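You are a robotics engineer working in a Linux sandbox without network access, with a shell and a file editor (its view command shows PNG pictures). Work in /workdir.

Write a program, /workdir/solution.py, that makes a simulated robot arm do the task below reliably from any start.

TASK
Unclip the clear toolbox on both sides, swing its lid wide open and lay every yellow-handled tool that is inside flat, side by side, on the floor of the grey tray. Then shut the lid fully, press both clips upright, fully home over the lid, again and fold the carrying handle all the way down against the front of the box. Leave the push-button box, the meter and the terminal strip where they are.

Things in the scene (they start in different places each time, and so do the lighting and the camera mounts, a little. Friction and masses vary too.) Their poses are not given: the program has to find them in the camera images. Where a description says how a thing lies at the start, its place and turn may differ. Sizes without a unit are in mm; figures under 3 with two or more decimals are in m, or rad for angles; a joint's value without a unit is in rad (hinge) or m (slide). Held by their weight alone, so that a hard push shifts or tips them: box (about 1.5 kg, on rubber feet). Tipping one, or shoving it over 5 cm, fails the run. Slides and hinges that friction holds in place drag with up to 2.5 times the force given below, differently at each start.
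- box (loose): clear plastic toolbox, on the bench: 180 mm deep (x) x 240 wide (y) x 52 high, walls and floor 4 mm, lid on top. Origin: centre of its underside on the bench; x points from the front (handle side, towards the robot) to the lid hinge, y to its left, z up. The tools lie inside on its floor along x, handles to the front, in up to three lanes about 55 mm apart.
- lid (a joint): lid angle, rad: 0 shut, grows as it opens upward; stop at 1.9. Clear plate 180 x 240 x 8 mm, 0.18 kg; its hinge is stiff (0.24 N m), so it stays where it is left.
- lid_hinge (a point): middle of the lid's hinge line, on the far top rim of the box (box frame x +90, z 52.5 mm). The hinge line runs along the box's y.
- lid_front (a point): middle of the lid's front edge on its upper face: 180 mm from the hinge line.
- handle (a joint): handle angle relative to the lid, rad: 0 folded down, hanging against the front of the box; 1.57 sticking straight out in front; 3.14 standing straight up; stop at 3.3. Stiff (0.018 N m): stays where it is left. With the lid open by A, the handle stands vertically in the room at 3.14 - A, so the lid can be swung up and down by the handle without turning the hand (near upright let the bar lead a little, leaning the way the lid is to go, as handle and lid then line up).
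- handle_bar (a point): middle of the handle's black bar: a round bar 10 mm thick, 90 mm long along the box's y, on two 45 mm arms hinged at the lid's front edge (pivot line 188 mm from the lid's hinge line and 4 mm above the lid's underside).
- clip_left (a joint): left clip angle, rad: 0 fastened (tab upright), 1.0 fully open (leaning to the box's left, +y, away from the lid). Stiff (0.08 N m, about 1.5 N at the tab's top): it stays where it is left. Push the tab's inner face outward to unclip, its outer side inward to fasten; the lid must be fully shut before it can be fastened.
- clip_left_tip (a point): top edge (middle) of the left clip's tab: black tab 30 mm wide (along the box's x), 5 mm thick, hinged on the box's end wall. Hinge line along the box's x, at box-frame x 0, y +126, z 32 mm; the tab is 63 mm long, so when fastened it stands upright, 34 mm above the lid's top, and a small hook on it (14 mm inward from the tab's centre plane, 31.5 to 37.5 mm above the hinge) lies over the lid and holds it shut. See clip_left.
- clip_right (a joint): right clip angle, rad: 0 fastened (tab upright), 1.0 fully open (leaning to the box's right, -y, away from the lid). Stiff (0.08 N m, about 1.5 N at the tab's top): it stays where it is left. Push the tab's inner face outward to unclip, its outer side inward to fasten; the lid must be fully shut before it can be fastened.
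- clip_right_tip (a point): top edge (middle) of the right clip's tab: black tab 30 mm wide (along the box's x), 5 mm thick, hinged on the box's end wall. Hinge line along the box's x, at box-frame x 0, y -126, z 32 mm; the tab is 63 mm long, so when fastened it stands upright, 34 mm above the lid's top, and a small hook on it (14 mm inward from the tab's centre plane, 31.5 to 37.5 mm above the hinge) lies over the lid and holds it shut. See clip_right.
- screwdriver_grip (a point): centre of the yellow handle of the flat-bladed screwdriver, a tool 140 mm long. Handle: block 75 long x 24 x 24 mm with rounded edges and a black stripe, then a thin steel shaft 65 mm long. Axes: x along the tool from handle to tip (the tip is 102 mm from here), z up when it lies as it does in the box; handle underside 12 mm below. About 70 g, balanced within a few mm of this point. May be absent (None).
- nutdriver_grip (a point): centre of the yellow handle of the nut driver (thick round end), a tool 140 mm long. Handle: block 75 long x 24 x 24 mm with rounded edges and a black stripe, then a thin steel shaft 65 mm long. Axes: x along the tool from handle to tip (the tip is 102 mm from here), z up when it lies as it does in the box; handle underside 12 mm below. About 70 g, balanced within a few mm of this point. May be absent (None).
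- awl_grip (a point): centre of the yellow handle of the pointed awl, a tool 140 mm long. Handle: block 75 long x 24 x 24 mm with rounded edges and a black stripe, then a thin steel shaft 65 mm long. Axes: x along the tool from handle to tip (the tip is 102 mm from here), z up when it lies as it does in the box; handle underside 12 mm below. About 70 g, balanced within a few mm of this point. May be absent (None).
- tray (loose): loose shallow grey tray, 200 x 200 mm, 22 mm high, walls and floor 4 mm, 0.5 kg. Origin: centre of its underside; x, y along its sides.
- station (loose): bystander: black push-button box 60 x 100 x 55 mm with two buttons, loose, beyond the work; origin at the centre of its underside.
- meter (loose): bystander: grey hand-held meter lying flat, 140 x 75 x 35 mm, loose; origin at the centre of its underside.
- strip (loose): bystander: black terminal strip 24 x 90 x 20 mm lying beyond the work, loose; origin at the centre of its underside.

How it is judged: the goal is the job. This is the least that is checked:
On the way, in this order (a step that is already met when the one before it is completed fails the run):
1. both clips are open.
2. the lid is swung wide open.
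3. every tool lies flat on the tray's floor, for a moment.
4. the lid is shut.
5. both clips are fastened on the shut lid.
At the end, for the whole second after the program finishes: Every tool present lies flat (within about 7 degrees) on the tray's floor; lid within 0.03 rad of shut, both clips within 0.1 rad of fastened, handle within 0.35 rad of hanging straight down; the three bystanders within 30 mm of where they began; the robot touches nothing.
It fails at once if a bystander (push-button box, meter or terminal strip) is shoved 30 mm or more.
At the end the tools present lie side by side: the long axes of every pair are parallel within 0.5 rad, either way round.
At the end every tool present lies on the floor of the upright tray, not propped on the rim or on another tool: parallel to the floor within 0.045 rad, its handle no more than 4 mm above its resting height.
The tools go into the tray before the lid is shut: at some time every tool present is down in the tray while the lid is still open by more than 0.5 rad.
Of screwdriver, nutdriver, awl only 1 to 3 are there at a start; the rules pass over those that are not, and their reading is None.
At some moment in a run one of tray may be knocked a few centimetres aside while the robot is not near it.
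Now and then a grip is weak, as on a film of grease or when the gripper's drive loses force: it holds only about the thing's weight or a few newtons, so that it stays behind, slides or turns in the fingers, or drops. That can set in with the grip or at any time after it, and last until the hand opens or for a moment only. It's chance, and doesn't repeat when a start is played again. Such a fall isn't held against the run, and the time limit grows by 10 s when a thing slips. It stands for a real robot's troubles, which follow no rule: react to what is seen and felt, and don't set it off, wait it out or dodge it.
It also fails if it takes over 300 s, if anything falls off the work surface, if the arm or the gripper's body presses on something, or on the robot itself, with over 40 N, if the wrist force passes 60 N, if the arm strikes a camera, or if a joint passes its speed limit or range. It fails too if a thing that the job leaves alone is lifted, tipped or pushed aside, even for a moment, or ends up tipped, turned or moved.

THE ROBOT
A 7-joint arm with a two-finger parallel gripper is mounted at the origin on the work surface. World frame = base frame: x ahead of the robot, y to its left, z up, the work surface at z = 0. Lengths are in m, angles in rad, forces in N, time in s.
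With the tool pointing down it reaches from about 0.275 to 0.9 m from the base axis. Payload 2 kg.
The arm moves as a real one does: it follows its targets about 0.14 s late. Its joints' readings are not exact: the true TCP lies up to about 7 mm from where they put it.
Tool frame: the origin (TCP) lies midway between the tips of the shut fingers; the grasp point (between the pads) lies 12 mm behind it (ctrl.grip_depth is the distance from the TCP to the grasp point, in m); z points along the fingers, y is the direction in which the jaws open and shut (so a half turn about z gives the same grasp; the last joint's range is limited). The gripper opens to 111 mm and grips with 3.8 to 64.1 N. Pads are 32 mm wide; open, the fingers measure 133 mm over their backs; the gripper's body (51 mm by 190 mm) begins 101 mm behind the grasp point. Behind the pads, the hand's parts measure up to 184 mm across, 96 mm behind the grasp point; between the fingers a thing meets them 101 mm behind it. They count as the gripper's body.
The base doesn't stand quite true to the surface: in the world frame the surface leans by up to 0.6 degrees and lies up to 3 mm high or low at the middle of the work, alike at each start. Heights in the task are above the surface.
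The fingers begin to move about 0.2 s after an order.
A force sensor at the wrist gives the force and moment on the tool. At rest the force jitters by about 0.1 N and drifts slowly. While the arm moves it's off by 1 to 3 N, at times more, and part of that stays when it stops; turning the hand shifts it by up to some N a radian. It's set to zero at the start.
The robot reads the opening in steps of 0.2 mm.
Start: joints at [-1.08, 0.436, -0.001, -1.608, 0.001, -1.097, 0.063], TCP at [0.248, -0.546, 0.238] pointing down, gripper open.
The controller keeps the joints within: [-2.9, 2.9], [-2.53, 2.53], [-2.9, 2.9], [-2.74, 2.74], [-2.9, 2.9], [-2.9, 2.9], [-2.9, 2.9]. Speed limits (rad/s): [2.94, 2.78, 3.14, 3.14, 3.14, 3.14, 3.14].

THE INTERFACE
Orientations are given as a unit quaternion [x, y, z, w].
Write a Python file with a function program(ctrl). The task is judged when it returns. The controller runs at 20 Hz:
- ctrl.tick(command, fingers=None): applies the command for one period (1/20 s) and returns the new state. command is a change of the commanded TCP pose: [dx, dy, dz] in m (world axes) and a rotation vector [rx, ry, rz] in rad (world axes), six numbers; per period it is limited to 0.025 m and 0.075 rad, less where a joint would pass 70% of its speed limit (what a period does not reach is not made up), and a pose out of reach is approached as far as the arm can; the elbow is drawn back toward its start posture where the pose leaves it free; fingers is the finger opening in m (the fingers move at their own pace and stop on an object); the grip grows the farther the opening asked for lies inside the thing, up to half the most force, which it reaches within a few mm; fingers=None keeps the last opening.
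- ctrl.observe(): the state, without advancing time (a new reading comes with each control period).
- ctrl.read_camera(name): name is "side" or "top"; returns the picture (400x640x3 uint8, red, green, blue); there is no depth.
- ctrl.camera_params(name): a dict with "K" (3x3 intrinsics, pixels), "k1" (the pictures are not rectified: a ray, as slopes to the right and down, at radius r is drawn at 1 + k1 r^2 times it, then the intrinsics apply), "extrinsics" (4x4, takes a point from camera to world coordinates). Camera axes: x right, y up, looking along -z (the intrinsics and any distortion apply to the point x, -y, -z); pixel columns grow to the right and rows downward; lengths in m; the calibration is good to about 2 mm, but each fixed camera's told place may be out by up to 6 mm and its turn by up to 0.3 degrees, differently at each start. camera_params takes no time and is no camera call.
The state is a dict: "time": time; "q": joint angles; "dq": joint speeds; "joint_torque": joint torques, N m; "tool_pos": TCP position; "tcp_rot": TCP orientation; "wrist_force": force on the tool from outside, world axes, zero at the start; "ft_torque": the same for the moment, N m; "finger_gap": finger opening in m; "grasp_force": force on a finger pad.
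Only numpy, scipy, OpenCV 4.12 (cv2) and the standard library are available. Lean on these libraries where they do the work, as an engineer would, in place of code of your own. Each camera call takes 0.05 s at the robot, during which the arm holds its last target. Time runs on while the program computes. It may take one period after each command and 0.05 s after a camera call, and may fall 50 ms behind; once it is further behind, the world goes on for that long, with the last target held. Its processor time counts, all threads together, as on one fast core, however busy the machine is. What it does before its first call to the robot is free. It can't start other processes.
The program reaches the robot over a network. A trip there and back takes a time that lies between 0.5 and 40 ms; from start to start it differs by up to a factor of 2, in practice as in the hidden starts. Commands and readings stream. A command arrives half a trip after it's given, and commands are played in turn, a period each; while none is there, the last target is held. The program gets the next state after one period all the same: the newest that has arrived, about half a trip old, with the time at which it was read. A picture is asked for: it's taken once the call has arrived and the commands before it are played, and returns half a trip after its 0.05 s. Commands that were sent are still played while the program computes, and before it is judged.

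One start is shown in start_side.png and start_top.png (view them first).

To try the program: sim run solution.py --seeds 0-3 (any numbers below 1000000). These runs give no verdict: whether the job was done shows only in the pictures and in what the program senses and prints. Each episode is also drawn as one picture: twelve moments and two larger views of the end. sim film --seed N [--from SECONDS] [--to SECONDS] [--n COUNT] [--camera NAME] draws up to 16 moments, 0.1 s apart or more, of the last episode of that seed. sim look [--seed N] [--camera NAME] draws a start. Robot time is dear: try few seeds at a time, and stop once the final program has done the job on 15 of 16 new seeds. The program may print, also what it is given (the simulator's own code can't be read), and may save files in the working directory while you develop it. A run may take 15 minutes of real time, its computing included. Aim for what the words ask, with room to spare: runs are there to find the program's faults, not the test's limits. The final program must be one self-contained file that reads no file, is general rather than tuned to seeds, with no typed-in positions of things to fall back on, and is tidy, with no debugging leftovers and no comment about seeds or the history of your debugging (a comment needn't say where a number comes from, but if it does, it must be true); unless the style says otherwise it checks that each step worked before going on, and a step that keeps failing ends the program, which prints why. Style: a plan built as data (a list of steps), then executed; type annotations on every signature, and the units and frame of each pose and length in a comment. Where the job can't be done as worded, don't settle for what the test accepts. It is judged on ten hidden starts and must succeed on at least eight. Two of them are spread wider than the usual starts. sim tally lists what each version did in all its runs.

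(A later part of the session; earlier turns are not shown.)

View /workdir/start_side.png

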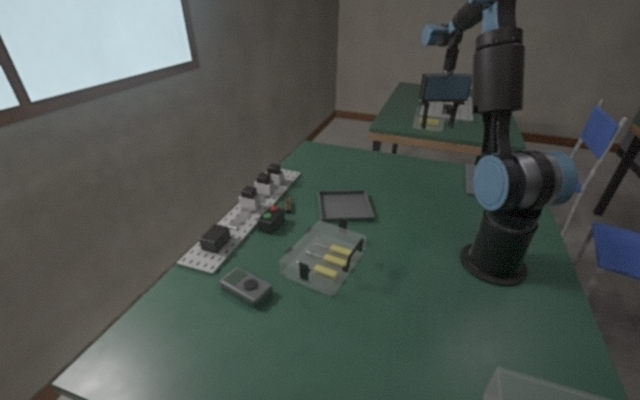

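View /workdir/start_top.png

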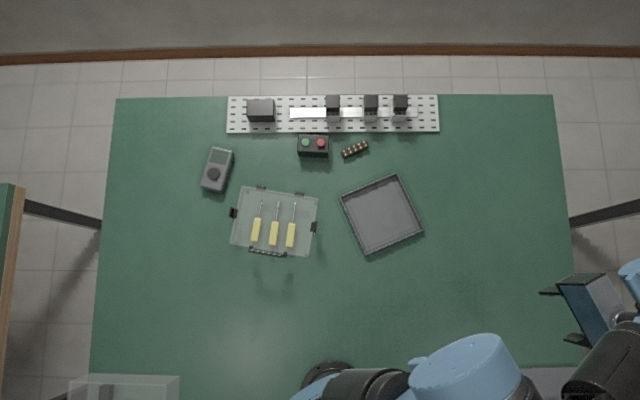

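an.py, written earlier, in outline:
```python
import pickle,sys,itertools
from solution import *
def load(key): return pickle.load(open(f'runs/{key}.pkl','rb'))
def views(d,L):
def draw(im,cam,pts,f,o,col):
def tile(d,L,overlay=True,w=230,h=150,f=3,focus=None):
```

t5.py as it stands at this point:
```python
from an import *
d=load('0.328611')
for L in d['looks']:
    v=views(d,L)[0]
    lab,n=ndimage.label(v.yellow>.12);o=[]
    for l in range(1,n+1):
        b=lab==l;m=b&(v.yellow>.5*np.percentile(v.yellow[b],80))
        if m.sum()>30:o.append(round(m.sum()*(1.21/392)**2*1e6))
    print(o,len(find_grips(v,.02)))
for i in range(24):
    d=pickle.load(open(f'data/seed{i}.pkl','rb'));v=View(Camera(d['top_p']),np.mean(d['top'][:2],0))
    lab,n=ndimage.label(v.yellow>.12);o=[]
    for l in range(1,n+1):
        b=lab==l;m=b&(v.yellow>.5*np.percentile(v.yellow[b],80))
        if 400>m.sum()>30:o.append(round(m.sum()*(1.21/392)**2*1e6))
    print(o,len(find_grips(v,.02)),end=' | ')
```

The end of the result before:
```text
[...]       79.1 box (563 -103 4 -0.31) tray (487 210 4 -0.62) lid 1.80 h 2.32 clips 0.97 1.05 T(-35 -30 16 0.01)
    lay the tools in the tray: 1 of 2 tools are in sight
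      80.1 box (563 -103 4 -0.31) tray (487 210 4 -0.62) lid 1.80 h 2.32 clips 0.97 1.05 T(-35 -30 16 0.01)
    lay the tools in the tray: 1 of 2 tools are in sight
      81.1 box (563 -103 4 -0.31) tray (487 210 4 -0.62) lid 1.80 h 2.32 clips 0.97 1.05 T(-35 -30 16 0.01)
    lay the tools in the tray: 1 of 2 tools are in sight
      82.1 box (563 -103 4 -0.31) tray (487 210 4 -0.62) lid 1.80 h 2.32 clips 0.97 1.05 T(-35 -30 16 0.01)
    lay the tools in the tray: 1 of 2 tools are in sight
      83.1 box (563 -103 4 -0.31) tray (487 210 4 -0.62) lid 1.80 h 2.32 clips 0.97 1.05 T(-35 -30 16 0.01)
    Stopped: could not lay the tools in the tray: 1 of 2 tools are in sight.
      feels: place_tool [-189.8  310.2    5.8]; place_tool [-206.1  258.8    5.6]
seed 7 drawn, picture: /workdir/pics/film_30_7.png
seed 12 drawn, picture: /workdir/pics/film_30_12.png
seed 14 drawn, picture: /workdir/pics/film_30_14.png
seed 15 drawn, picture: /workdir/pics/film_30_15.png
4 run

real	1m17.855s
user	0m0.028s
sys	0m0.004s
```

```bash
cd /workdir; cat > t5.py <<'E'
from an import *
T=[]
for key,i in(('0.348148',4),('0.348148',-1),('0.336068',-1),('0.325291',-1)):
    d=load(key);L=d['looks'][i]
    v=views(d,L)[0]
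    lab,n=ndimage.label(cv2.morphologyEx((v.yellow > 0.12).astype(np.uint8), cv2.MORPH_OPEN, np.ones((3, 3))));o=[]
    for l in range(1,n+1):
        b=lab==l;m=b&(v.yellow>.5*np.percentile(v.yellow[b],80))
        if 1000>m.sum()>30:o.append((round(m.sum()*(1.21/392)**2*1e6),round(float(v.dark[m].mean()),2),round(float(np.median(v.dark[m])),2),round(float(np.percentile(v.dark[m],25)),2),round(float(np.percentile(v.yellow[b],80)),2)))
    print(o,len(find_grips(v,.02)))
    T.append(tile(d,L))
cv2.imwrite('z0.png',np.vstack(T))
d=load('0.359747');box=Pose(*d['looks'][1]['box'])
for l in d['log'][-40:]: print(l[0],box.to_local(l[1])*1e3,box.to_local(l[2]['tool_pos'])*1e3,l[2]['wrist_force'])
forces(d)
E
python3 t5.py
```

View /workdir/z0.png

```text
[(3297, 0.02, 0.01, 0.0, 0.17), (2258, 0.15, 0.01, 0.0, 0.34), (3602, 0.21, 0.12, 0.06, 0.19), (2258, 0.18, 0.06, 0.03, 0.34), (2268, 0.1, 0.0, 0.0, 0.33)] 2
[(3239, 0.02, 0.02, 0.0, 0.17), (3583, 0.22, 0.12, 0.07, 0.19), (2773, 0.22, 0.05, 0.01, 0.32), (2801, 0.19, 0.03, 0.01, 0.33), (2868, 0.15, 0.01, 0.0, 0.3)] 1
[(2449, 0.23, 0.05, 0.0, 0.29), (2563, 0.16, 0.02, 0.0, 0.3), (619, 0.01, 0.0, 0.0, 0.28)] 1
[(2668, 0.19, 0.02, 0.0, 0.32), (2754, 0.16, 0.01, 0.0, 0.31)] 1
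shut_lid [-48.24  88.    69.78] [-47.87  85.83  71.24] [ 1.04 -0.13  1.11]
shut_lid [-48.24  88.    69.78] [-48.47  85.86  69.06] [ 0.94 -0.31  0.38]
shut_lid [-48.24  88.    69.78] [-48.63  85.83  68.01] [ 0.75 -0.09  0.65]
shut_lid [-48.24  88.    69.78] [-48.63  85.84  67.76] [ 0.68 -0.05  0.82]
shut_lid [-48.24  88.    69.78] [-48.61  85.79  67.72] [ 0.28 -0.15  0.96]
shut_lid [-48.24  88.    69.28] [-48.62  85.82  67.69] [0.11 0.05 1.14]
shut_lid [-48.24  88.    68.78] [-48.59  85.81  67.67] [-0.29  0.23  1.4 ]
shut_lid [-48.24  88.    68.28] [-48.51  85.77  67.62] [0.16 0.2  1.22]
shut_lid [-48.24  88.    67.78] [-48.3   85.73  67.55] [0.   0.23 1.09]
shut_lid [-48.24  88.    67.28] [-48.12  85.67  67.48] [0.03 0.24 1.44]
shut_lid [-48.24  88.    66.78] [-48.    85.7   67.22] [0.03 0.21 1.32]
shut_lid [-48.24  88.    66.28] [-47.95  85.69  66.75] [-0.23  0.13  1.11]
shut_lid [-48.24  88.    65.78] [-48.    85.66  66.13] [-0.04 -0.17  0.78]
shut_lid [-48.24  88.    65.28] [-48.06  85.7   65.44] [ 0.21 -0.29  1.26]
shut_lid [-48.24  88.    64.78] [-48.13  85.72  64.74] [ 0.15 -0.17  1.14]
shut_lid [-48.24  88.    64.28] [-48.16  85.73  64.09] [ 0.18 -0.58  1.31]
shut_lid [-48.24  88.    63.78] [-48.19  85.73  63.49] [ 0.18 -0.6   1.11]
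shut_lid [-48.24  88.    63.28] [-48.18  85.75  62.96] [ 0.11 -0.73  0.93]
shut_lid [-48.24  88.    62.78] [-48.19  85.79  62.45] [ 0.11 -0.6   0.8 ]
shut_lid [-48.24  88.    62.28] [-48.19  85.79  61.94] [ 0.14 -0.55  0.93]
shut_lid [-48.24  88.    61.78] [-48.15  85.81  61.48] [ 0.14 -0.33  1.02]
shut_lid [-48.24  88.    61.28] [-48.19  85.83  60.95] [ 0.04 -0.7   0.89]
shut_lid [-48.24  88.    60.78] [-48.2   85.84  60.46] [ 0.32 -0.76  1.52]
shut_lid [-48.24  88.    60.28] [-48.21  85.84  60.22] [-1.17  0.61 15.06]
shut_lid [-48.21  85.84  61.22] [-48.23  85.84  60.14] [-2.05  1.41 18.92]
shut_lid [-48.21  85.84  61.22] [-48.22  85.82  60.14] [-2.44  1.5  18.91]
shut_lid [-48.21  85.84  61.22] [-48.21  85.82  60.13] [-3.12  3.26 18.78]
shut_lid [-48.21  85.84  61.22] [-48.24  85.76  60.14] [-3.46  4.54 19.37]
shut_lid [-48.21  85.84  64.02] [-48.25  85.76  60.14] [-3.15  5.1  18.79]
shut_lid [-48.21  85.84  69.62] [-48.22  85.75  60.24] [-1.49  4.81 14.41]
shut_lid [-48.21  85.84  78.02] [-48.37  85.64  60.72] [ 0.69 -0.66 -1.11]
shut_lid [-48.01  85.13  58.82] [-49.28  85.71  62.78] [-0.01 -0.29 -1.15]
shut_lid [-48.01  85.13  58.82] [-48.94  85.39  65.26] [0.4  0.58 1.43]
shut_lid [-48.01  85.13  58.82] [-47.06  84.61  64.87] [1.33 0.21 0.85]
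shut_lid [-48.01  85.13  58.82] [-46.1   83.89  62.62] [ 1.37 -0.33  0.23]
look [-48.01  85.13  61.86] [-46.62  83.48  60.06] [ 0.19  5.04 24.98]
look [-46.68  83.91  62.01] [-46.67  83.41  59.66] [-4.28  8.82 44.57]
look [-46.68  83.91  62.01] [-46.64  83.43  60.05] [-2.96  7.09 22.19]
look [-46.68  83.91  62.01] [-46.62  83.37  60.13] [-1.9   8.81 20.16]
look [-46.68  83.91  62.01] [-46.62  83.38  60.15] [-1.82  8.8  17.56]
touch_box      0.5-18.2 [-5.21 -2.53 -2.12] [ 2.04  4.84 15.65] dq [0.67 0.43 0.23 0.53 0.19 0.58 0.55] q7 0.2
open_clip      18.3-25.0 [-2.02 -3.13 -2.01] [1.9  4.08 2.18] dq [0.69 0.47 0.15 0.75 0.08 0.61 0.63] q7 0.4
look           25.1-26.9 [-2.24 -0.94 -2.4 ] [1.46 2.74 1.09] dq [0.58 0.42 0.16 0.75 0.1  0.38 0.71] q7 1.0
lift_lid       27.4-35.5 [-1.19 -1.51 -8.05] [2.37 2.8  6.23] dq [0.79 0.23 0.19 0.35 0.13 0.31 1.63] q7 1.4
look           35.6-37.2 [-1.44 -1.92 -1.57] [1.63 1.73 2.25] dq [0.61 0.41 0.16 0.58 0.03 0.2  1.89] q7 1.4
push_lid_open  38.1-42.5 [-3.96 -1.96 -1.62] [2.44 1.57 2.34] dq [0.65 0.42 0.29 0.58 0.12 0.25 0.89] q7 1.0
look           42.5-44.2 [-1.67 -1.22 -1.35] [2.   0.97 0.88] dq [0.73 0.43 0.23 0.69 0.12 0.28 0.92] q7 1.0
pick_tool      45.0-52.0 [-1.84 -1.1  -2.31] [1.96 1.17 2.19] dq [0.65 0.4  0.23 0.52 0.08 0.43 0.81] q7 1.0
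place_tool     52.3-59.0 [-5.83 -2.98 -1.09] [ 0.88  3.1  27.01] dq [0.76 0.21 0.09 0.23 0.07 0.22 0.94] q7 0.5
look           59.0-61.1 [-1.73 -1.46 -1.59] [1.23 1.48 1.63] dq [0.81 0.4  0.12 0.57 0.05 0.55 0.76] q7 1.1
shut_lid       61.9-71.5 [-3.79 -1.67 -2.78] [ 3.11  5.36 18.63] dq [0.74 0.59 0.32 1.06 0.16 0.95 0.97] q7 1.1
look           71.6-71.8 [-2.38 -3.89 -4.62] [ 1.82  0.18 22.38] dq [0.01 0.06 0.01 0.04 0.01 0.08 0.01] q7 0.1
```

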